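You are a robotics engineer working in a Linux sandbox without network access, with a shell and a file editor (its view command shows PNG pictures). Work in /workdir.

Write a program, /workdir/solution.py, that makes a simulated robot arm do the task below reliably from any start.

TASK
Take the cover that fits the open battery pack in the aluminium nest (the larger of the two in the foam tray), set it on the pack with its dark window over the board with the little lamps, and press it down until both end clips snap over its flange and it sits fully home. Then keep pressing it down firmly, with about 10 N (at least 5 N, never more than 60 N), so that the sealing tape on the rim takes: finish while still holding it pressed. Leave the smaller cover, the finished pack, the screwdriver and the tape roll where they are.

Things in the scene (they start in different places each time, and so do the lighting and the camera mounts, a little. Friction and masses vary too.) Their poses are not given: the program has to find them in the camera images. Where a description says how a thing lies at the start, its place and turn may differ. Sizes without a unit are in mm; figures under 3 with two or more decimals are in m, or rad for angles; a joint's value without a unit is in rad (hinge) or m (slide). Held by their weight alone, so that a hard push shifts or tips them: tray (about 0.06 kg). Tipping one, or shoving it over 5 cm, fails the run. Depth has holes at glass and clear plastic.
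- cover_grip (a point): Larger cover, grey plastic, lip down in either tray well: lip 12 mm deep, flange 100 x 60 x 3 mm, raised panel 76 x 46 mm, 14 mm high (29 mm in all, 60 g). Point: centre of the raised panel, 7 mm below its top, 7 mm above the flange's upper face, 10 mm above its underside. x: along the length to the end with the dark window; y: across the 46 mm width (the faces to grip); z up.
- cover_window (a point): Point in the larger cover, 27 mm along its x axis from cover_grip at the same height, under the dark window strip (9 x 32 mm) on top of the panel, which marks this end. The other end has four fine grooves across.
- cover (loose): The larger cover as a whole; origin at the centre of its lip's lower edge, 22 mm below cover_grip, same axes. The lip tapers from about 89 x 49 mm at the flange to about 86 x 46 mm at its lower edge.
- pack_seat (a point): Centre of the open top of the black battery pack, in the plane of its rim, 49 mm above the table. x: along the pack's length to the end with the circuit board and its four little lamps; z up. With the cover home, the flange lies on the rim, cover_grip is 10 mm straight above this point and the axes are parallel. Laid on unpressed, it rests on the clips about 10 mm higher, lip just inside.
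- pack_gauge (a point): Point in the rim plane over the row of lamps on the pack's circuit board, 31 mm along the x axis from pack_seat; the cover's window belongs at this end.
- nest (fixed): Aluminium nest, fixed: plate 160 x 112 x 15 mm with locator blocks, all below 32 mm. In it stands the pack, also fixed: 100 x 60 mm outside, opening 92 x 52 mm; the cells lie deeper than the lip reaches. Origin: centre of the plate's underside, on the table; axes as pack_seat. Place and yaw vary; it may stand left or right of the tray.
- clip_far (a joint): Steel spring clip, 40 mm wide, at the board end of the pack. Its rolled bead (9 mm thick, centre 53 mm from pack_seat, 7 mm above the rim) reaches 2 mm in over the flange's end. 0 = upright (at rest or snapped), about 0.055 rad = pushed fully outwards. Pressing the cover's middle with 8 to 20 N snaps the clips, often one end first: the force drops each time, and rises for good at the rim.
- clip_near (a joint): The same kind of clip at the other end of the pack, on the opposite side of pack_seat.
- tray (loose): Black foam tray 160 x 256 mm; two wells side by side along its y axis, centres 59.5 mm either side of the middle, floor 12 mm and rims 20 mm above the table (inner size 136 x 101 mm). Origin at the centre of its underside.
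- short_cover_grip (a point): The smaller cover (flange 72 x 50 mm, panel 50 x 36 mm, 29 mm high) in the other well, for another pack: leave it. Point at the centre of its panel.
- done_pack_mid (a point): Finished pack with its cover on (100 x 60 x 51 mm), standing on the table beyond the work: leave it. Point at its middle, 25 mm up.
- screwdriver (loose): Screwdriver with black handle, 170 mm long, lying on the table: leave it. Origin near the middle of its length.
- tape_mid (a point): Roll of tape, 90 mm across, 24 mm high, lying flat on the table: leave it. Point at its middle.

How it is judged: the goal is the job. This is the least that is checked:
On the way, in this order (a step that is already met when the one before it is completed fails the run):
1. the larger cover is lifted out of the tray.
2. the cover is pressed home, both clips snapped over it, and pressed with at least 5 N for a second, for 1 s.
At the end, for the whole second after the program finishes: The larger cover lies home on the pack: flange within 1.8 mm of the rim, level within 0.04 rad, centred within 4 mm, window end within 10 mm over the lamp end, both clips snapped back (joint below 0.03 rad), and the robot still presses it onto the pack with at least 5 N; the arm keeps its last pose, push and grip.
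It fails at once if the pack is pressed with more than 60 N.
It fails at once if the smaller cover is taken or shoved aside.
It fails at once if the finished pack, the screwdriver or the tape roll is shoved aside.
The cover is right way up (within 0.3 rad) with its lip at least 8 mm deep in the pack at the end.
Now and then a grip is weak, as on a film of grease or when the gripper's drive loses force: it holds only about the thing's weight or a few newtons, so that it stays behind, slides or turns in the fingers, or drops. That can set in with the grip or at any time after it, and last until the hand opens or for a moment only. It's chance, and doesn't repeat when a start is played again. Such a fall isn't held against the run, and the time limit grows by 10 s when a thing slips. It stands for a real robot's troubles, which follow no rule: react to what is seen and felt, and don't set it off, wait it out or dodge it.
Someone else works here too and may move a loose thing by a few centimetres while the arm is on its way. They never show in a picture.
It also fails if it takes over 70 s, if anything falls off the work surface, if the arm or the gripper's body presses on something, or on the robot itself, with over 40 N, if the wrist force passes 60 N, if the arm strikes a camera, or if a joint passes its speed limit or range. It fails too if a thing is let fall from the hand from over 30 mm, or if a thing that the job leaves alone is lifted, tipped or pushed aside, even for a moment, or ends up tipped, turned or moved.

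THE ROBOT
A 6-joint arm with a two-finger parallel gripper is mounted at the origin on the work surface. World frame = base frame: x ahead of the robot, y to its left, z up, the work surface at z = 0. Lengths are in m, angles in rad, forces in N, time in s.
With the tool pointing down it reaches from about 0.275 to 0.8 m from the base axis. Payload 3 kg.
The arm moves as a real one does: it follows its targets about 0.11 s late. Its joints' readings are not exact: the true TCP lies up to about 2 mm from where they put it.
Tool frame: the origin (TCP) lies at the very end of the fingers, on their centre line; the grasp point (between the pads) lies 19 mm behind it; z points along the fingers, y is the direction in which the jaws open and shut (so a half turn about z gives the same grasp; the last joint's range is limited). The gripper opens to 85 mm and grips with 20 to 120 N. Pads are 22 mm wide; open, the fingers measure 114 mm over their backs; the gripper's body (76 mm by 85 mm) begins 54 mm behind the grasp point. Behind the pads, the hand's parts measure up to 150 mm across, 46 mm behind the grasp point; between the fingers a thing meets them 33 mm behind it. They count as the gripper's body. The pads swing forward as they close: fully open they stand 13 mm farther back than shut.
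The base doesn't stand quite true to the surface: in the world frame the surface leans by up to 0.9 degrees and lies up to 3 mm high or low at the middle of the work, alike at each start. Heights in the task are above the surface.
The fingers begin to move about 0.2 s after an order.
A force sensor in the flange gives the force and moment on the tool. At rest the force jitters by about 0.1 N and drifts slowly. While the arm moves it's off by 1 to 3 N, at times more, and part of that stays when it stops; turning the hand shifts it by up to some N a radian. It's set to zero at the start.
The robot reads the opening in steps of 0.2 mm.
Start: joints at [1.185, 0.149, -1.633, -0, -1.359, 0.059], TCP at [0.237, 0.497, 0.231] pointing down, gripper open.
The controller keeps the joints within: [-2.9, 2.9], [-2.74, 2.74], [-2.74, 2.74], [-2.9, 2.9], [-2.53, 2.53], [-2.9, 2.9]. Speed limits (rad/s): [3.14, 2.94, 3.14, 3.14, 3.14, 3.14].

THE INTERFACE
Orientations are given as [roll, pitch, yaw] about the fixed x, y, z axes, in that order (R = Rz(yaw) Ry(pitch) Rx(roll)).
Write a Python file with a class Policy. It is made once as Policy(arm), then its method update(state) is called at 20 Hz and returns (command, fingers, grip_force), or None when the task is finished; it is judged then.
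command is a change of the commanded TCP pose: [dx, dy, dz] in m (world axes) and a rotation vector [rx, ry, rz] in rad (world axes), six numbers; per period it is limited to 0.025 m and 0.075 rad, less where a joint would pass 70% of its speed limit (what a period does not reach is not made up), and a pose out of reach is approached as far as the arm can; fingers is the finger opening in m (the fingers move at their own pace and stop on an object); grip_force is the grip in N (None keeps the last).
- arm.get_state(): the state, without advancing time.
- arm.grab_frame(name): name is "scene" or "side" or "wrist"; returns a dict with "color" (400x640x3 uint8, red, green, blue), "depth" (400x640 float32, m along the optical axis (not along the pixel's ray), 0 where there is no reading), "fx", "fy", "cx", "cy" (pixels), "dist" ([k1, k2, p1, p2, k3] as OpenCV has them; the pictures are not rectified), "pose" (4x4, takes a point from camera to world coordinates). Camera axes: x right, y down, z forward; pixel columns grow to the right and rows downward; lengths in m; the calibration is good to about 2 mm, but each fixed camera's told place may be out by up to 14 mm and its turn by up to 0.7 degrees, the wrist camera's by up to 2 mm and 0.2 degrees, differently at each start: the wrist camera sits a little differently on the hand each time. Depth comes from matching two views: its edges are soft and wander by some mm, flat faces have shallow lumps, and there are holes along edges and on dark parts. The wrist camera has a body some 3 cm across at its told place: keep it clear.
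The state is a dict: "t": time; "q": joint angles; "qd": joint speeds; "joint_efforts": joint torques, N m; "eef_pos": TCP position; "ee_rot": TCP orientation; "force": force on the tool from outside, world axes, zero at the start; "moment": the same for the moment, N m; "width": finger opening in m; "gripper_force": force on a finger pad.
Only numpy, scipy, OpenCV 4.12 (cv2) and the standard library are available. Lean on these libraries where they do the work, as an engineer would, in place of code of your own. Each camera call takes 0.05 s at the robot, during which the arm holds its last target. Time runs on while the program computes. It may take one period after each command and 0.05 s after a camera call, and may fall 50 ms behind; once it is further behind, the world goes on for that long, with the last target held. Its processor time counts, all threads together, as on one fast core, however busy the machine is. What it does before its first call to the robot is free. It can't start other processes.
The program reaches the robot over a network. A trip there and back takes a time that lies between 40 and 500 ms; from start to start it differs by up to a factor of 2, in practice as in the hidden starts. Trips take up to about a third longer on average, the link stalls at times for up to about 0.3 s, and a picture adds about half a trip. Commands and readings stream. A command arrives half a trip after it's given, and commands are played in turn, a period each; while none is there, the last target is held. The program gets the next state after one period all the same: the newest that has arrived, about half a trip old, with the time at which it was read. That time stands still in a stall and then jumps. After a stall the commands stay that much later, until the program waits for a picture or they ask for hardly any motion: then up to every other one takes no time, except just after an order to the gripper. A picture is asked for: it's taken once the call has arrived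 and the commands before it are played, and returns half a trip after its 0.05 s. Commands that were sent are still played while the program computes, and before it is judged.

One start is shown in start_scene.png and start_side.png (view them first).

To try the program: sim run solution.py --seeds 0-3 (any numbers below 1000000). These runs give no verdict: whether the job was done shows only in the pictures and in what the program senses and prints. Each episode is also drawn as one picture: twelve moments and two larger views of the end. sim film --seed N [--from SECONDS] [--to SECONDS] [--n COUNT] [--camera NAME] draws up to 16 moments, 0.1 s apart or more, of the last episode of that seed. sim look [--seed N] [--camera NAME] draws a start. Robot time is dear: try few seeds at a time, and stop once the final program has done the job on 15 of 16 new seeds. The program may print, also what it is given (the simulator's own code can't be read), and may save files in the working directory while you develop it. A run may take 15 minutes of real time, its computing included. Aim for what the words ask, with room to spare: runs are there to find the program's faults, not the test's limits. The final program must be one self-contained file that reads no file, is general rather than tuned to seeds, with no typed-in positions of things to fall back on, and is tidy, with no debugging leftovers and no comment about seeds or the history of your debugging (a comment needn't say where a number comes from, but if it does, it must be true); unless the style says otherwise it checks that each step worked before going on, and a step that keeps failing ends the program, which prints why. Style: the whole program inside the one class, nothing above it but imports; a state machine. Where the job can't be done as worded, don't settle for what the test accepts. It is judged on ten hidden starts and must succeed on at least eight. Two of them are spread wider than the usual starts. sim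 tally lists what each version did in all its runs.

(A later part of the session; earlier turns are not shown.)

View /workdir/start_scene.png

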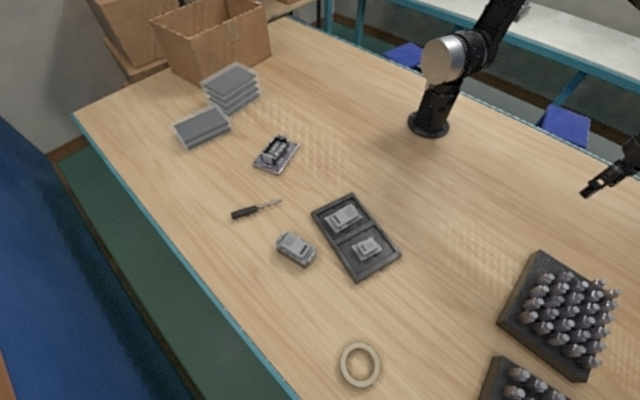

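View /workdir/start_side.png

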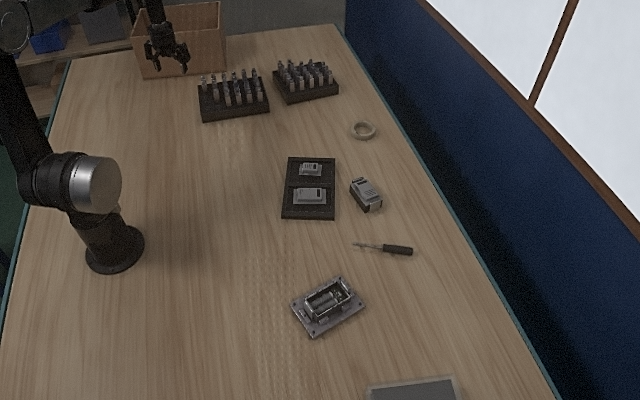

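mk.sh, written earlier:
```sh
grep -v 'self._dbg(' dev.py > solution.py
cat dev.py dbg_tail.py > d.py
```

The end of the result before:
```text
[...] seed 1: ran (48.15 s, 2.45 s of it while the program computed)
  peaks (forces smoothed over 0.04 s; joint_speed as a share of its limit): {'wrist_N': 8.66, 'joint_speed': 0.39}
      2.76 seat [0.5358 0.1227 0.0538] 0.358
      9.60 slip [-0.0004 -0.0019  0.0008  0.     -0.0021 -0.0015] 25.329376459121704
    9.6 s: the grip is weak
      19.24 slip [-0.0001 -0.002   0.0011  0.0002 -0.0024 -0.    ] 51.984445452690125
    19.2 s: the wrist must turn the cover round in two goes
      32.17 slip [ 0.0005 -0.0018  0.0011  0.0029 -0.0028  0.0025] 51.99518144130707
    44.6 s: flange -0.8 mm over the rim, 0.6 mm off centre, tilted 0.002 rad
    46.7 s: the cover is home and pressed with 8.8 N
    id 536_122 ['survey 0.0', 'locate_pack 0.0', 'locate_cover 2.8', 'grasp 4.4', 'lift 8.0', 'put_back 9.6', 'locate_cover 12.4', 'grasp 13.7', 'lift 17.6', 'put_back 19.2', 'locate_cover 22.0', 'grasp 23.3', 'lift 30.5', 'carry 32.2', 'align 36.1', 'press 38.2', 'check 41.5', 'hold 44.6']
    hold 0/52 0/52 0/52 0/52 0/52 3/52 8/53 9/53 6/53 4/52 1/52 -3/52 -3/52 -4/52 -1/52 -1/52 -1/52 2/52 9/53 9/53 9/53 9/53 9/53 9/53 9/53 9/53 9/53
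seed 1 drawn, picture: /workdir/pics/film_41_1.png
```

```bash
cd /workdir; sh mk.sh; cat solution.py | head -420; awk 'length>115{print FILENAME": "FNR": "length}' solution.py; grep -n -i -e dbg -e seed solution.py
```

```bash
cd /workdir; tail -n +421 solution.py
```

```text
import cv2
import numpy as np
from scipy.spatial.transform import Rotation


class Policy:
    """Takes the larger cover from the tray, snaps it onto the open pack and holds it pressed.

    A state machine: each state is a generator that yields the TCP pose to command for one
    period and returns the next state.

        survey -> locate_pack -> locate_cover -> grasp -> lift -> carry -> align
               -> press -> check -> hold

    A cover that is lost is looked for again; one that sits badly in the fingers is put back and
    gripped afresh; one that jams on the pack is lifted and set on again. Poses are 4x4 matrices.
    The cover's pose is that of the middle of its panel's top, the pack's that of pack_seat.
    """

    # Shapes seen from above, as boxes (x, y, length, width, height over the table) in mm.
    TRAY = [(0, 0, 160, 256, 20), (0, 59.5, 136, 101, 12), (0, -59.5, 136, 101, 12),
            (0, 59.5, 100, 60, 27), (0, 59.5, 76, 46, 41),
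            (0, -59.5, 72, 50, 27), (0, -59.5, 50, 36, 41)]
    NEST = [(0, 0, 160, 112, 15), (0, 0, 100, 60, 49), (0, 0, 92, 52, 34),
            (53, 0, 9, 40, 58), (-53, 0, 9, 40, 58)]
    DONE_PACK = [(0, 0, 100, 60, 48)]

    # Flat patterns, as boxes (x, y, length, width, brightness) in mm; the first is the area compared.
    RIM_TAPE = [(0, 0, 101, 61, 0), (0, 0, 98.4, 58.4, 1), (0, 0, 93.6, 53.6, 0)]
    LAMPS = [(0, 0, 7, 36, 0)] + [(0, y, 3, 3, 1) for y in (-13.5, -4.5, 4.5, 13.5)]
    PANEL = [(0, 0, 70, 39, 0), (27, 0, 9, 32, -1)] + [(x, 0, 2, 30, -0.5) for x in (-29, -23, -17, -11)]

    # Lengths in m.
    COVER_IN_TRAY = (0.0, 0.0595, 0.041)
    LAMP_ROW = (0.031, 0.0, -0.0125)    # from pack_seat
    RIM_HEIGHT = 0.049
    DONE_PACK_HEIGHT = 0.051
    PANEL_OVER_RIM = 0.017              # with the cover home
    HOVER = 0.015                       # over home: the lip is just clear of the rim
    CARRY = 0.035                       # over home: the lip clears the clips and everything else
    GRIP_DEPTH = 0.016                  # TCP under the panel's top: the fingertips end just over the flange
    OPEN, LOOSE, SHUT = 0.062, 0.049, 0.025

    # Forces in N.
    LIGHT_GRIP, FIRM_GRIP, HARD_GRIP = 20.0, 45.0, 70.0
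    THRUST_PER_GRIP = 0.5               # the pads swing forward as they squeeze, and so push down
    SNAP_LIMIT = 32.0
    SEAL_FORCE = 10.6                   # 10 N and the cover's weight, which the sensor no longer carries

    PERIOD = 0.05
    WRIST_RANGE = 2.72
    TRIES = {"survey": 2, "locate_pack": 5, "locate_cover": 12, "grasp": 12, "lift": 5,
             "put_back": 3, "carry": 5, "align": 6, "press": 5, "check": 8, "hold": 4}

    def __init__(self, arm):
        self.arm = arm
        self.state = None
        self.target = None              # commanded TCP pose
        self.fingers, self.grip = self.OPEN, self.LIGHT_GRIP
        self.rays = {}                  # pixel rays of each camera
        self.entries = dict.fromkeys(self.TRIES, 0)
        self.trouble = ""               # what last went wrong
        self.nest = self.seat = self.done_pack = None
        self.cover = None               # where the cover was last seen or lost
        self.picked_from = None         # where it lay when it was gripped
        self.in_hand = None             # its pose in the tool frame
        self.flip = None                # 0 or pi: the tool's x axis along or against the cover's
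        self.pack_flip = None           # the same for the view in which the pack was measured
        self.bite = None                # where to grip: (shift along the panel, depth under its top)
        self.misses = 0                 # looks in a row that did not show the cover
        self.tare = np.zeros(3)
        self.machine = self._run()

    def update(self, state):
        self.state = state
        if self.target is None:
            self.target = self._tool()
        target = next(self.machine, None)
        if target is None:
            return None
        command = self._between(self.target, target)
        self.target = target
        return command, self.fingers, self.grip

    def _run(self):
        name = "survey"
        while name not in ("done", "failed"):
            self.entries[name] += 1
            if self.entries[name] > self.TRIES[name]:
                self.trouble = f"{name} was tried {self.TRIES[name]} times; last trouble: {self.trouble}"
                name = "failed"
            else:
                name = yield from getattr(self, "_" + name)()
        if name == "done":
            print(f"{self.state['t']:.1f} s: the cover is home and pressed with {self._push():.1f} N")
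        else:
            print(f"{self.state['t']:.1f} s: giving up: {self.trouble}")

    def _report(self, trouble, next_state):
        self.trouble = trouble
        print(f"{self.state['t']:.1f} s: {trouble}")
        return next_state

    # -------------------------------------------------------------------- states

    def _survey(self):
        """Find the tray, the nest and the finished pack roughly, with a fixed camera."""
        yield self.target
        camera = ("scene", "side")[self.entries["survey"] - 1]
        points = self._points(self.arm.grab_frame(camera)).reshape(-1, 3)
        radius = np.hypot(points[:, 0], points[:, 1])
        points = points[(radius > 0.2) & (radius < 1.0) & (points[:, 0] > 0.1)]
        half = np.linspace(-np.pi / 2, np.pi / 2, 24, endpoint=False)
        searches = [(self.TRAY, np.concatenate([half, half + np.pi])), (self.NEST, half), (self.DONE_PACK, half)]
        scores, poses = zip(*self._match_shapes(points, np.array([0.1, -0.75]), (1.0, 0.75), 0.005, searches))
        tray, self.nest, self.done_pack = poses
        if min(scores[:2]) < 0.7:
            return self._report(f"the {camera} camera does not show both tray and nest", "survey")
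        self.cover = tray @ self._pose(self.COVER_IN_TRAY)
        return "locate_pack"

    def _locate_pack(self):
        """Measure the pack with the hand turned as it will be for placing, so that the wrist
        camera's mounting error is the same for the pack and for the cover in the hand."""
        if self.seat is None:
            view = self._outward(self.nest)
        else:
            view = self.seat @ self._pose([0, 0, -self.RIM_HEIGHT], self.flip)
        back = 0.035 - 0.008 * (self.entries["locate_pack"] - 1)
        yield from self._travel(view @ self._pose([-back, 0, 0.12], roll=np.pi))
        frame = yield from self._look()
        nest, seat = self._find_pack(frame, view)
        if nest is not None:
            self.nest = nest
        if seat is None:
            return self._report("the pack's rim and lamps are not made out", "locate_pack")
        self.seat = seat
        self.pack_flip = 0.0 if seat[:3, 0] @ view[:3, 0] > 0 else np.pi
        return "locate_cover"

    def _locate_cover(self):
        """Look for the cover where it is expected, then from higher up and round about."""
        views = [(-0.015, 0, 0.12), (-0.02, 0, 0.22), (-0.09, 0, 0.22), (0, 0.1, 0.22), (0, -0.1, 0.22)]
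        if self.misses == len(views):
            return self._report("the larger cover is nowhere to be seen right way up", "failed")
        self.fingers, self.grip = self.OPEN, self.LIGHT_GRIP
        below = self._outward(self._on_table(self.cover))
        yield from self._travel(below @ self._pose(views[self.misses], roll=np.pi))
        frame = yield from self._look()
        cover = self._find_cover(frame)
        if cover is None:
            self.misses += 1
            return self._report("the cover is not in view", "locate_cover")
        self.cover, self.misses = cover, 0
        self.bite = self._find_bite(frame, cover)
        if self.bite is None:
            return self._report("there is no room for the fingers beside the cover", "locate_cover")
        for self.flip in (self.pack_flip, np.pi - self.pack_flip):
            turns = [self._wrist_turn(pose @ self._pose(yaw=self.flip)) for pose in (cover, self.seat)]
            if np.abs(turns).max() < self.WRIST_RANGE:
                return "grasp" if self.flip == self.pack_flip else "locate_pack"
        self.flip = np.pi * (abs(self._wrist_turn(cover)) > np.pi / 2)
        return "grasp"

    def _grasp(self):
        """Check from just above that the cover is still there, straddle its panel and close."""
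        along, depth = self.bite
        yield from self._travel(self._tool_over(self.cover, along, 0.008), speed=0.12)
        cover = self._find_cover((yield from self._look()))
        if cover is None:
            return self._report("the cover is no longer under the hand", "locate_cover")
        shift, self.cover = self._between(self.cover, cover), cover
        if np.linalg.norm(shift[:3]) > 0.008 or np.linalg.norm(shift[3:]) > 0.1:
            return self._report("the cover has moved", "locate_cover")

        gripping = self._tool_over(cover, along, -depth)
        self.tare = np.array(self.state["force"])
        clear = yield from self._move(gripping, 0.025, lambda: self._push() < 8)
        yield from self._settle()
        if not clear or self._push() > 8:
            yield from self._let_go()
            return self._report("the fingers met something beside the cover", "locate_cover")

        self.tare = np.array(self.state["force"])
        self.fingers = self.SHUT
        yield from self._wait(2.5, lambda: self.state["width"] < self.LOOSE)
        yield from self._wait(0.15)
        if not self._holding():
            yield from self._let_go()
            return self._report("the fingers did not close on the panel", "locate_cover")
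        self.picked_from = cover
        self.in_hand = np.linalg.inv(gripping) @ cover
        return "check" if self._is_home(cover) else "lift"

    def _lift(self):
        """Raise the cover to carrying height and see that it came along as it was gripped."""
        gripped = self.in_hand
        yield from self._move(self._raised(self.target, 0.012), 0.04)
        self.grip = self.FIRM_GRIP
        rise = max(self.CARRY - self._over_home(self.target @ gripped), 0.015)
        yield from self._move(self._raised(self.target, rise), 0.08, self._holding)
        seen = yield from self._look_in_hand()
        if not self._holding():
            return self._report("the cover slipped out while it was lifted", "locate_cover")
        slip = self._between(gripped, self.in_hand)
        if not seen or np.linalg.norm(slip[:3]) > 0.004 or np.linalg.norm(slip[3:]) > 0.12:
            return self._report("the cover has slid in the fingers", "put_back")
        if self._grip_is_weak():
            return self._report("the grip is weak", "put_back")
        if abs(self._wrist_turn(self._tool_for(0.0))) > self.WRIST_RANGE + 0.03:
            turn = np.copysign(0.6, self._wrist_turn(self.target)) - self._wrist_turn(self.target)
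            self.picked_from = self.picked_from @ self._pose(yaw=turn)
            return self._report("the wrist must turn the cover round in two goes", "put_back")
        return "carry"

    def _put_back(self):
        """Set the cover down where it was taken from and let go, to grip it afresh."""
        down = self.picked_from @ np.linalg.inv(self.in_hand)
        if self._tilt(down) > 0.5:
            down = self._tool_over(self.picked_from, 0.0, 0.015)
        rise = max(self.target[2, 3] - down[2, 3], 0.01)
        if (yield from self._move(self._raised(down, rise), 0.2, self._holding)):
            self.cover = self.picked_from
            self.tare = np.array(self.state["force"])
            yield from self._move(self._raised(down, 0.003), 0.05, lambda: self._holding() and self._push() < 6)
        else:
            self.cover = self._tool() @ self.in_hand
        yield from self._settle()
        yield from self._let_go()
        return "locate_cover"

    def _carry(self):
        if not (yield from self._move(self._tool_for(self.CARRY), 0.2, self._holding)):
            self.cover = self._tool() @ self.in_hand
            return self._report("the cover was dropped on the way", "locate_cover")
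        return "align"

    def _align(self):
        """Bring the lip just over the opening, going by how the cover is seen to sit in the hand."""
        for _ in range(4):
            seen = yield from self._look_in_hand()
            if not self._holding():
                self.cover = self._tool() @ self.in_hand
                return self._report("the cover was dropped over the pack", "locate_cover")
            hover = self._tool_for(self.HOVER)
            if not seen or self._tilt(hover) > 0.5:
                yield from self._move(self._raised(self.target, 0.03), 0.08)
                return self._report("the cover no longer sits well in the fingers", "put_back")
            error = self._between(self.target, hover)
            if np.linalg.norm(error[:2]) < 0.001 and abs(error[2]) < 0.006 and np.linalg.norm(error[3:]) < 0.02:
                self.tare = np.array(self.state["force"])
                return "press"
            if np.linalg.norm(error[:2]) > 0.002 or np.linalg.norm(error[3:]) > 0.04:
                yield from self._move(self._raised(hover, max(-error[2], 0.004)), 0.05)
            yield from self._move(hover, 0.04, self._holding)
        return self._report("the cover keeps shifting in the fingers", "align")

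    def _press(self):
        """Push the cover straight down past the clips.

        The force follows from how far the target is ahead of the hand. Beyond a safe lead the
        target only creeps, which bounds the force even when the readings come late.
        """
        deadline = self.state["t"] + 10.0
        while self._holding() and self._push() < self.SNAP_LIMIT and self.state["t"] < deadline:
            aimed, reached = (self._over_home(tool @ self.in_hand) for tool in (self.target, self._tool()))
            if aimed < 0.0 and reached < 0.0015:
                break
            room = 0.0022 + max(self._push(), 0.0) / 30000 - (reached - aimed)
            step = np.clip(min(room, aimed), 0.0006 * self.PERIOD, 0.006 * self.PERIOD)
            yield self._raised(self.target, -step)
        return "check"

    def _check(self):
        """See whether the cover, pressed on, lies home; it can only do so with both clips snapped."""
        yield from self._regulate(0.3)
        seen = yield from self._look_in_hand(touching=True)
        self.cover = self._tool() @ self.in_hand
        if not seen:
            yield from self._let_go()
            return self._report("the cover is not seen between the fingers on the pack", "locate_cover")
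        on_pack = np.linalg.inv(self.seat) @ self.cover
        print(f"{self.state['t']:.1f} s: flange {self._over_home(self.cover) * 1000:.1f} mm over the rim, "
              f"{np.linalg.norm(on_pack[:2, 3]) * 1000:.1f} mm off centre, tilted {self._tilt(on_pack):.3f} rad")
        if self._is_home(self.cover):
            return "hold"
        if self._push() > self.SNAP_LIMIT - 3:
            return self._report("the cover is jammed", "lift")
        return self._report("the cover is not home yet", "press")

    def _hold(self):
        """Keep the cover pressed with the sealing force."""
        checked = self._tool()
        if self._push() > 1.7 * self.SEAL_FORCE and self.fingers == self.SHUT:
            # Too much is left from snapping the clips: ease the fingers and press with their tips.
            self.fingers = self.LOOSE
            yield from self._wait(1.5)
        if not (yield from self._regulate(1.2)):
            return self._report("the sealing force does not settle", "check")
        if abs(self._tool()[2, 3] - checked[2, 3]) > 0.001:
            return self._report("the hand has sunk since the cover was checked", "check")
        return "done"

    # -------------------------------------------------------- motion and sensing

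    def _tool(self):
        pose = self._pose(self.state["eef_pos"])
        pose[:3, :3] = Rotation.from_euler("xyz", self.state["ee_rot"]).as_matrix()
        return pose

    def _push(self):
        """Downward force of the hand since it was last tared."""
        return self.state["force"][2] - self.tare[2]

    def _holding(self):
        return 0.040 < self.state["width"] < 0.052

    def _grip_is_weak(self):
        return self.state["gripper_force"] < 0.7 * self.grip

    def _wait(self, seconds, until=lambda: False):
        for _ in range(round(seconds / self.PERIOD)):
            if until():
                return
            yield self.target

    def _settle(self):
        """Wait for the readings to show the hand at its target."""
        yield from self._wait(1.5, lambda: np.linalg.norm(self._between(self._tool(), self.target)[:3]) < 0.0012)
        yield from self._wait(0.1)

    def _move(self, goal, speed, all_well=lambda: True, climb=1.0):
        """Move smoothly to goal; stop and return False once all_well() no longer holds.

        With climb over 1 the hand gains height early and loses it late. The hand turns the way
        round that keeps the last joint within its range.
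        """
        start = self.target
        swing = self._bearing(goal) - self._bearing(start)
        wrist = self._wrist_turn(goal) - self._wrist_turn(start)
        step = self._between(self._shifted(start, np.array([0, 0, 0, 0, 0, swing + wrist])), goal)
        seconds = max(np.linalg.norm(step[:3]) / speed, np.linalg.norm(step[3:]) / 0.4,
                      abs(swing) / 0.8, abs(wrist) / 1.0, abs(swing + wrist) / 0.8, 0.3)
        periods = int(np.ceil(seconds / self.PERIOD))
        for share in 0.5 - 0.5 * np.cos(np.linspace(0, np.pi, periods + 1)[1:]):
            if not all_well():
                return False
            part = share * step
            part[2] = step[2] * (share ** climb if step[2] < 0 else 1 - (1 - share) ** climb)
            yield self._shifted(self._shifted(start, np.array([0, 0, 0, 0, 0, share * (swing + wrist)])), part)
        return True

    def _travel(self, goal, speed=0.28):
        """Move the empty hand, staying high."""
        speed = min(speed, 0.05 + np.linalg.norm(goal[:3, 3] - self.target[:3, 3]))
        yield from self._move(goal, speed, climb=2.5)

    def _let_go(self):
        self.fingers, self.grip = self.OPEN, self.LIGHT_GRIP
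        yield from self._wait(2.0, lambda: self.state["width"] > self.OPEN - 0.004)
        yield from self._move(self._raised(self.target, 0.03), 0.08)

    def _regulate(self, seconds):
        """Build the push up to the sealing force; True once it has stayed up for the given time.

        Friction locks the arm and the gripper, so force is easily added but hardly taken back,
        and the arm adds it in jumps. So the arm makes contact, and the grip, through the pads'
        thrust, adds what it can of the rest.
        """
        began = steady_since = next_step = self.state["t"]
        while (now := self.state["t"]) - steady_since < seconds:
            if now - began > 12.0 or not self._holding():
                return False
            lacking, sink = self.SEAL_FORCE - self._push(), 0.0
            if lacking > 2.0:
                steady_since = now
                if self._push() < 2.5:
                    sink, next_step = 0.0009, now + 0.4
                elif now >= next_step:
                    if self.grip < self.HARD_GRIP and not self._grip_is_weak():
                        self.grip = min(self.grip + lacking / self.THRUST_PER_GRIP, self.HARD_GRIP)
                        next_step = now + 1.1
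                    else:
                        sink = 0.0005
            yield self._raised(self.target, -sink * self.PERIOD)
        return True

    def _look(self, touching=False):
        """A wrist picture with the hand at rest; self.state is then the state that goes with it."""
        for _ in range(3):
            yield from self._wait(0.45)
            frame = self.arm.grab_frame("wrist")
            self.state = self.arm.get_state()
            lag = 0.0 if touching else np.linalg.norm(self._between(self._tool(), self.target)[:3])
            if np.abs(self.state["qd"]).max() < 0.04 and lag < 0.005:
                return frame
        if lag >= 0.005:
            self.target = self._tool()      # part of a move was cut off and is not made up
        return frame

    def _look_in_hand(self, touching=False):
        """Update the cover's pose in the tool frame; False if it is not seen between the fingers."""
        frame = yield from self._look(touching)
        cover = self._find_cover(frame) if self._holding() else None
        if cover is None:
            return False
        in_hand = np.linalg.inv(self._tool()) @ cover
        if np.linalg.norm(in_hand[:3, 3]) > 0.04 or in_hand[2, 3] > 0.002:
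            return False
        self.in_hand = in_hand
        if np.linalg.norm(cover[:2, 3] - self.seat[:2, 3]) < 0.02:
            # The rim's height is taken afresh from the same picture, so that depth errors cancel.
            table = self._table(self._points(frame).reshape(-1, 3))
            change = self.RIM_HEIGHT - (self.seat[:3, 3] - table[:3, 3]) @ table[:3, 2]
            if abs(change) < 0.003:
                self.seat = self._raised(self.seat, change)
        return True

    # ---------------------------------------------------------- poses of the job
```

```text
    def _tool_over(self, cover, along, height):
        return cover @ self._pose([along, 0, height], self.flip, np.pi)

    def _tool_for(self, height):
        """Tool pose that holds the cover the given height over home."""
        return self.seat @ self._pose([0, 0, self.PANEL_OVER_RIM + height]) @ np.linalg.inv(self.in_hand)

    def _over_home(self, cover):
        return (cover[:3, 3] - self.seat[:3, 3]) @ self.seat[:3, 2] - self.PANEL_OVER_RIM

    def _is_home(self, cover):
        on_pack = np.linalg.inv(self.seat) @ cover
        return (abs(self._over_home(cover)) < 0.0018 and self._tilt(on_pack) < 0.03
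                and np.linalg.norm(on_pack[:2, 3]) < 0.004 and abs(self._yaw(on_pack)) < 0.1)

    def _raised(self, pose, height):
        return self._pose(height * self.seat[:3, 2]) @ pose

    def _on_table(self, pose):
        """The level pose on the table under the given one."""
        foot = self._raised(pose, -self._over_home(pose) - self.PANEL_OVER_RIM - self.RIM_HEIGHT)
        return self._frame_on(foot[:3, 3], self.seat[:3, 2], pose[:3, 0])

    def _outward(self, pose):
        """The pose or its half turn, whichever points away from the base."""
        return pose @ self._pose(yaw=np.pi * (abs(self._wrist_turn(pose)) > np.pi / 2))

    def _wrist_turn(self, pose):
        """Angle from the line out of the base to the pose's x axis, which the last joint must supply."""
        return (self._yaw(pose) - self._bearing(pose) + np.pi) % (2 * np.pi) - np.pi

    # ------------------------------------------------------------------ geometry

    @staticmethod
    def _pose(xyz=(0.0, 0.0, 0.0), yaw=0.0, roll=0.0):
        pose = np.eye(4)
        pose[:3, :3] = Rotation.from_euler("xyz", [roll, 0.0, yaw]).as_matrix()
        pose[:3, 3] = xyz
        return pose

    @staticmethod
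    def _frame_on(origin, normal, along):
        """Pose at origin with z along normal and x as near to `along` as can be."""
        z = normal / np.linalg.norm(normal)
        y = np.cross(z, along)
        y /= np.linalg.norm(y)
        pose = np.eye(4)
        pose[:3] = np.column_stack([np.cross(y, z), y, z, origin])
        return pose

    @staticmethod
    def _yaw(pose):
        return np.arctan2(pose[1, 0], pose[0, 0])

    @staticmethod
    def _bearing(pose):
        return np.arctan2(pose[1, 3], pose[0, 3])

    @staticmethod
    def _tilt(pose):
        return np.arccos(np.clip(abs(pose[2, 2]), 0.0, 1.0))

    @staticmethod
    def _between(a, b):
        """Shift and rotation vector, in world axes, that take pose a to pose b."""
        turn = Rotation.from_matrix(b[:3, :3] @ a[:3, :3].T).as_rotvec()
        return np.concatenate([b[:3, 3] - a[:3, 3], turn])

    @staticmethod
    def _shifted(pose, step):
        """The pose after a shift and a rotation vector in world axes."""
        moved = pose.copy()
        moved[:3, 3] += step[:3]
        moved[:3, :3] = Rotation.from_rotvec(step[3:]).as_matrix() @ pose[:3, :3]
        return moved

    @staticmethod
    def _paint(boxes, x, y):
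        """Values of boxes (x, y, length, width, value), later ones on top, at x, y."""
        image = np.zeros(x.shape, np.float32)
        for cx, cy, length, width, value in boxes:
            image[(abs(x - cx) < length / 2) & (abs(y - cy) < width / 2)] = value
        return image

    # -------------------------------------------------------------------- vision

    @staticmethod
    def _intrinsics(frame):
        matrix = [[frame["fx"], 0, frame["cx"]], [0, frame["fy"], frame["cy"]], [0, 0, 1]]
        return np.array(matrix), np.array(frame["dist"], float)

    def _points(self, frame):
        """World point of every pixel, NaN where there is no depth."""
        depth = cv2.medianBlur(frame["depth"], 3)
        matrix, dist = self._intrinsics(frame)
        key = matrix.tobytes()
        if key not in self.rays:
            pixels = np.indices(depth.shape, np.float32)[::-1].reshape(2, -1).T
            rays = cv2.undistortPoints(pixels[:, None].copy(), matrix, dist)
            self.rays[key] = np.dstack([rays.reshape(*depth.shape, 2), np.ones_like(depth)])
        local = self.rays[key] * np.where(depth > 0, depth, np.nan)[..., None]
        pose = np.asarray(frame["pose"], np.float32)
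        return cv2.transform(local, pose[:3])

    def _table(self, points):
        """Pose of the work surface: the lowest large plane near z = 0."""
        low = points[abs(points[:, 2]) < 0.04]
        low = low[::max(1, len(low) // 4000)].astype(float)
        design = np.column_stack([low[:, :2], np.ones(len(low))])
        picks = np.random.default_rng(0).integers(len(low), size=(150, 3))
        planes = (np.linalg.pinv(design[picks]) @ low[picks, 2:])[..., 0]
        above = low[:, 2:] - design @ planes.T
        plane = planes[np.argmax((abs(above) < 0.003).sum(0) - 3 * (above < -0.008).sum(0))]
        for band in (0.005, 0.003, 0.002):
            near = abs(low[:, 2] - design @ plane) < band
            plane = np.linalg.lstsq(design[near], low[near, 2], rcond=None)[0]
        return self._frame_on([0, 0, plane[2]], np.array([-plane[0], -plane[1], 1]), [1, 0, 0])

    def _height_map(self, points, table, low, high, cell):
        """Heights in mm over the table between corners low and high, and where they are known."""
        local = (points - table[:3, 3]) @ table[:3, :3]
        nx, ny = np.ceil((np.array(high) - low) / cell).astype(int)
        index = np.round((local[:, :2] - low) / cell).astype(int)
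        keep = (index >= 0).all(1) & (index < [nx, ny]).all(1) & (abs(local[:, 2] - 0.05) < 0.07)
        flat = index[keep] @ [1, nx]
        count, total = (
            cv2.GaussianBlur(np.bincount(flat, w, nx * ny).reshape(ny, nx).astype(np.float32), (3, 3), 0.5)
            for w in (None, local[keep, 2] * 1000))
        known = (count > 0.02).astype(np.float32)
        return total / np.maximum(count, 0.02) * known, known

    def _match_shapes(self, points, low, high, cell, searches):
        """For each (shape, yaws): the share of it that the heights explain, and its pose on the table."""
        table = self._table(points)
        height, known = self._height_map(points, table, low, high, cell)
        found = []
        for shape, yaws in searches:
            outline = [(0, 0, shape[0][2] + 20, shape[0][3] + 20, 1)]
            n = int(np.hypot(*outline[0][2:4]) / 2000 / cell) + 1
            gx, gy = np.meshgrid(*[np.arange(-n, n + 1) * cell * 1000] * 2)
            padded = np.pad(height, n)
            best = (-np.inf, None)
            for yaw in yaws:
                x, y = gx * np.cos(yaw) + gy * np.sin(yaw), gy * np.cos(yaw) - gx * np.sin(yaw)
                mask = self._paint(outline, x, y)
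                model = cv2.GaussianBlur(self._paint(shape, x, y), (0, 0), 0.003 / cell) * mask
                gain = (2 * cv2.matchTemplate(padded, model, cv2.TM_CCORR)
                        - cv2.matchTemplate(padded ** 2, mask, cv2.TM_CCORR))
                _, score, _, place = cv2.minMaxLoc(gain / (model ** 2).sum())
                if score > best[0]:
                    best = (score, table @ self._pose([*(low + np.array(place) * cell), 0], yaw))
            found.append(best)
        return found

    def _rectify(self, frame, pose, x, y):
        """The colour picture sampled at x, y (mm) in the xy plane of pose."""
        view = np.linalg.inv(frame["pose"]) @ pose
        local = np.dstack([x, y]) / 1000 @ view[:3, :2].T + view[:3, 3]
        ray = local[..., :2] / local[..., 2:]
        k1, k2, _, _, k3 = frame["dist"]
        r2 = (ray ** 2).sum(-1, keepdims=True)
        pixels = ray * (1 + r2 * (k1 + r2 * (k2 + r2 * k3))) * [frame["fx"], frame["fy"]]
        pixels = (pixels + [frame["cx"], frame["cy"]]).astype(np.float32)
        return cv2.remap(frame["color"], pixels, None, cv2.INTER_LINEAR).astype(np.float32)

    def _match_pattern(self, frame, pose, pattern, step, reach, yaws):
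        """Correlation of a flat light and dark pattern, and the pose within its plane where it is best."""
        def detail(image):
            return cv2.GaussianBlur(image, (0, 0), 0.5 / step) - cv2.GaussianBlur(image, (0, 0), 2.0 / step)

        nx, ny, margin = (int(size / step) for size in (pattern[0][2] / 2, pattern[0][3] / 2, reach))
        x, y = np.meshgrid(np.arange(-nx - margin, nx + margin + 1) * step,
                           np.arange(-ny - margin, ny + margin + 1) * step)
        model = detail(self._paint(pattern, x, y))[margin:-margin, margin:-margin]
        image = detail(np.sqrt(self._rectify(frame, pose, x, y).mean(2)))
        best = (-np.inf, None)
        for yaw in yaws:
            turn = cv2.getRotationMatrix2D((nx + margin, ny + margin), np.degrees(yaw), 1.0)
            turned = cv2.warpAffine(image, turn, image.shape[::-1])
            _, score, _, place = cv2.minMaxLoc(cv2.matchTemplate(turned, model, cv2.TM_CCOEFF_NORMED))
            if score > best[0]:
                shift = (np.array(place) - margin) * step / 1000
                best = (score, pose @ self._pose(yaw=yaw) @ self._pose([*shift, 0]))
        return best

    def _polish(self, frame, pose, pattern):
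        return self._match_pattern(frame, pose, pattern, 0.2, 1.4, np.linspace(-0.02, 0.02, 9))

    def _find_pack(self, frame, guess):
        """Poses of the nest and of pack_seat from a wrist picture; None for what is not made out."""
        points = self._points(frame).reshape(-1, 3)[::2]
        points = points[np.isfinite(points[:, 2])]
        yaws = self._yaw(guess) + np.linspace(-0.32, 0.32, 17)
        (score, nest), = self._match_shapes(
            points, guess[:2, 3] - 0.14, guess[:2, 3] + 0.14, 0.002, [(self.NEST, yaws)])
        if score < 0.55:
            return None, None
        seat = nest @ self._pose([0, 0, self.RIM_HEIGHT])
        _, seat = self._match_pattern(frame, seat, self.RIM_TAPE, 0.5, 6.0, np.linspace(-0.08, 0.08, 9))
        score, seat = self._polish(frame, seat, self.RIM_TAPE)
        if score < 0.4:
            return nest, None
        ends = [seat, seat @ self._pose(yaw=np.pi)]
        lamps = [self._match_pattern(frame, end @ self._pose(self.LAMP_ROW), self.LAMPS, 0.5, 2.0, [0.0])[0]
                 for end in ends]
        if max(lamps) < 0.45 or abs(lamps[0] - lamps[1]) < 0.15:
            return nest, None
        return nest, ends[int(np.argmax(lamps))]

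    def _flat_patches(self, frame, steepest):
        """Pose, length and width of each flat face that leans less than `steepest` from level."""
        points = self._points(frame)
        smooth = cv2.blur(np.nan_to_num(points, nan=-1.0), (3, 3))
        normal = np.cross(cv2.Sobel(smooth, cv2.CV_32F, 0, 1), cv2.Sobel(smooth, cv2.CV_32F, 1, 0))
        sight = smooth - np.asarray(frame["pose"], np.float32)[:3, 3]
        size = np.linalg.norm(normal, axis=2)
        # Soft depth edges run along the line of sight; leaving them out parts the faces.
        facing = abs((normal * sight).sum(2)) > np.cos(1.1) * size * np.linalg.norm(sight, axis=2)
        upward = facing & (abs(normal[..., 2]) > np.cos(steepest) * size) & np.isfinite(points[..., 2])
        upward = cv2.morphologyEx(upward.astype(np.uint8), cv2.MORPH_OPEN, np.ones((3, 3), np.uint8))
        count, labels, stats, _ = cv2.connectedComponentsWithStats(upward, connectivity=4)
        for label in range(1, count):
            if not 500 < stats[label, cv2.CC_STAT_AREA] < 30000:
                continue
            patch = core = points[labels == label].astype(float)
            for band in (0.003, 0.0015, 0.001):
                centre = core.mean(0)
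                axes = np.linalg.eigh(np.cov(core.T))[1]
                off = abs((patch - centre) @ axes[:, 0])
                core = patch[off <= max(band, np.median(off))]
            plane = self._frame_on(centre, axes[:, 0] * np.sign(axes[2, 0]), axes[:, 2])
            flat = (patch[off <= max(0.003, np.median(off))] - centre) @ plane[:3, :2]
            middle, size, angle = cv2.minAreaRect(flat.astype(np.float32))
            yaw = np.radians(angle) + (np.pi / 2 if size[0] < size[1] else 0.0)
            yield plane @ self._pose([*middle, 0], yaw), max(size), min(size)

    def _is_done_pack(self, patch):
        """The finished pack wears the same cover; it is told by its place and height."""
        height = self._over_home(patch) + self.PANEL_OVER_RIM + self.RIM_HEIGHT
        near = np.linalg.norm(patch[:2, 3] - self.done_pack[:2, 3]) < 0.07
        return near and abs(height - self.DONE_PACK_HEIGHT) < 0.005

    def _find_cover(self, frame):
        """Pose of the larger cover in a wrist picture, x towards its window, or None."""
        for steepest in (0.55, 0.35, 1.0):
            matches = [
                self._match_pattern(frame, end, self.PANEL, 0.5, 9.0, np.linspace(-0.09, 0.09, 7))
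                for patch, length, width in self._flat_patches(frame, steepest)
                if 0.058 < length < 0.086 and 0.035 < width < 0.054 and not self._is_done_pack(patch)
                for end in (patch, patch @ self._pose(yaw=np.pi))]
            matches = sorted(matches + [(0.0, None)] * 2, key=lambda match: -match[0])
            (score, cover), (runner_up, _) = matches[:2]
            if score > 0.55 and score - runner_up > 0.1:
                return self._polish(frame, cover, self.PANEL)[1]
        return None

    def _find_bite(self, frame, cover):
        """Shift along the panel and depth under its top at which the open fingers are clear, or None."""
        x, y, z = ((self._points(frame).reshape(-1, 3) - cover[:3, 3]) @ cover[:3, :3]).T
        beside = (abs(y) > 0.033) & (abs(y) < 0.047) & (z < 0.03)
        bites = []
        for along in (0.0, 0.012, -0.012):
            tops = np.sort(z[beside & (abs(x - along) < 0.013)])[-10:]
            room = 0.0025 - tops[0] if len(tops) else np.inf
            bites.append((along, min(room, self.GRIP_DEPTH)))
        along, depth = max(bites, key=lambda bite: bite[1] - 0.3 * abs(bite[0]))
        return (along, depth) if depth > 0.007 else None
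```

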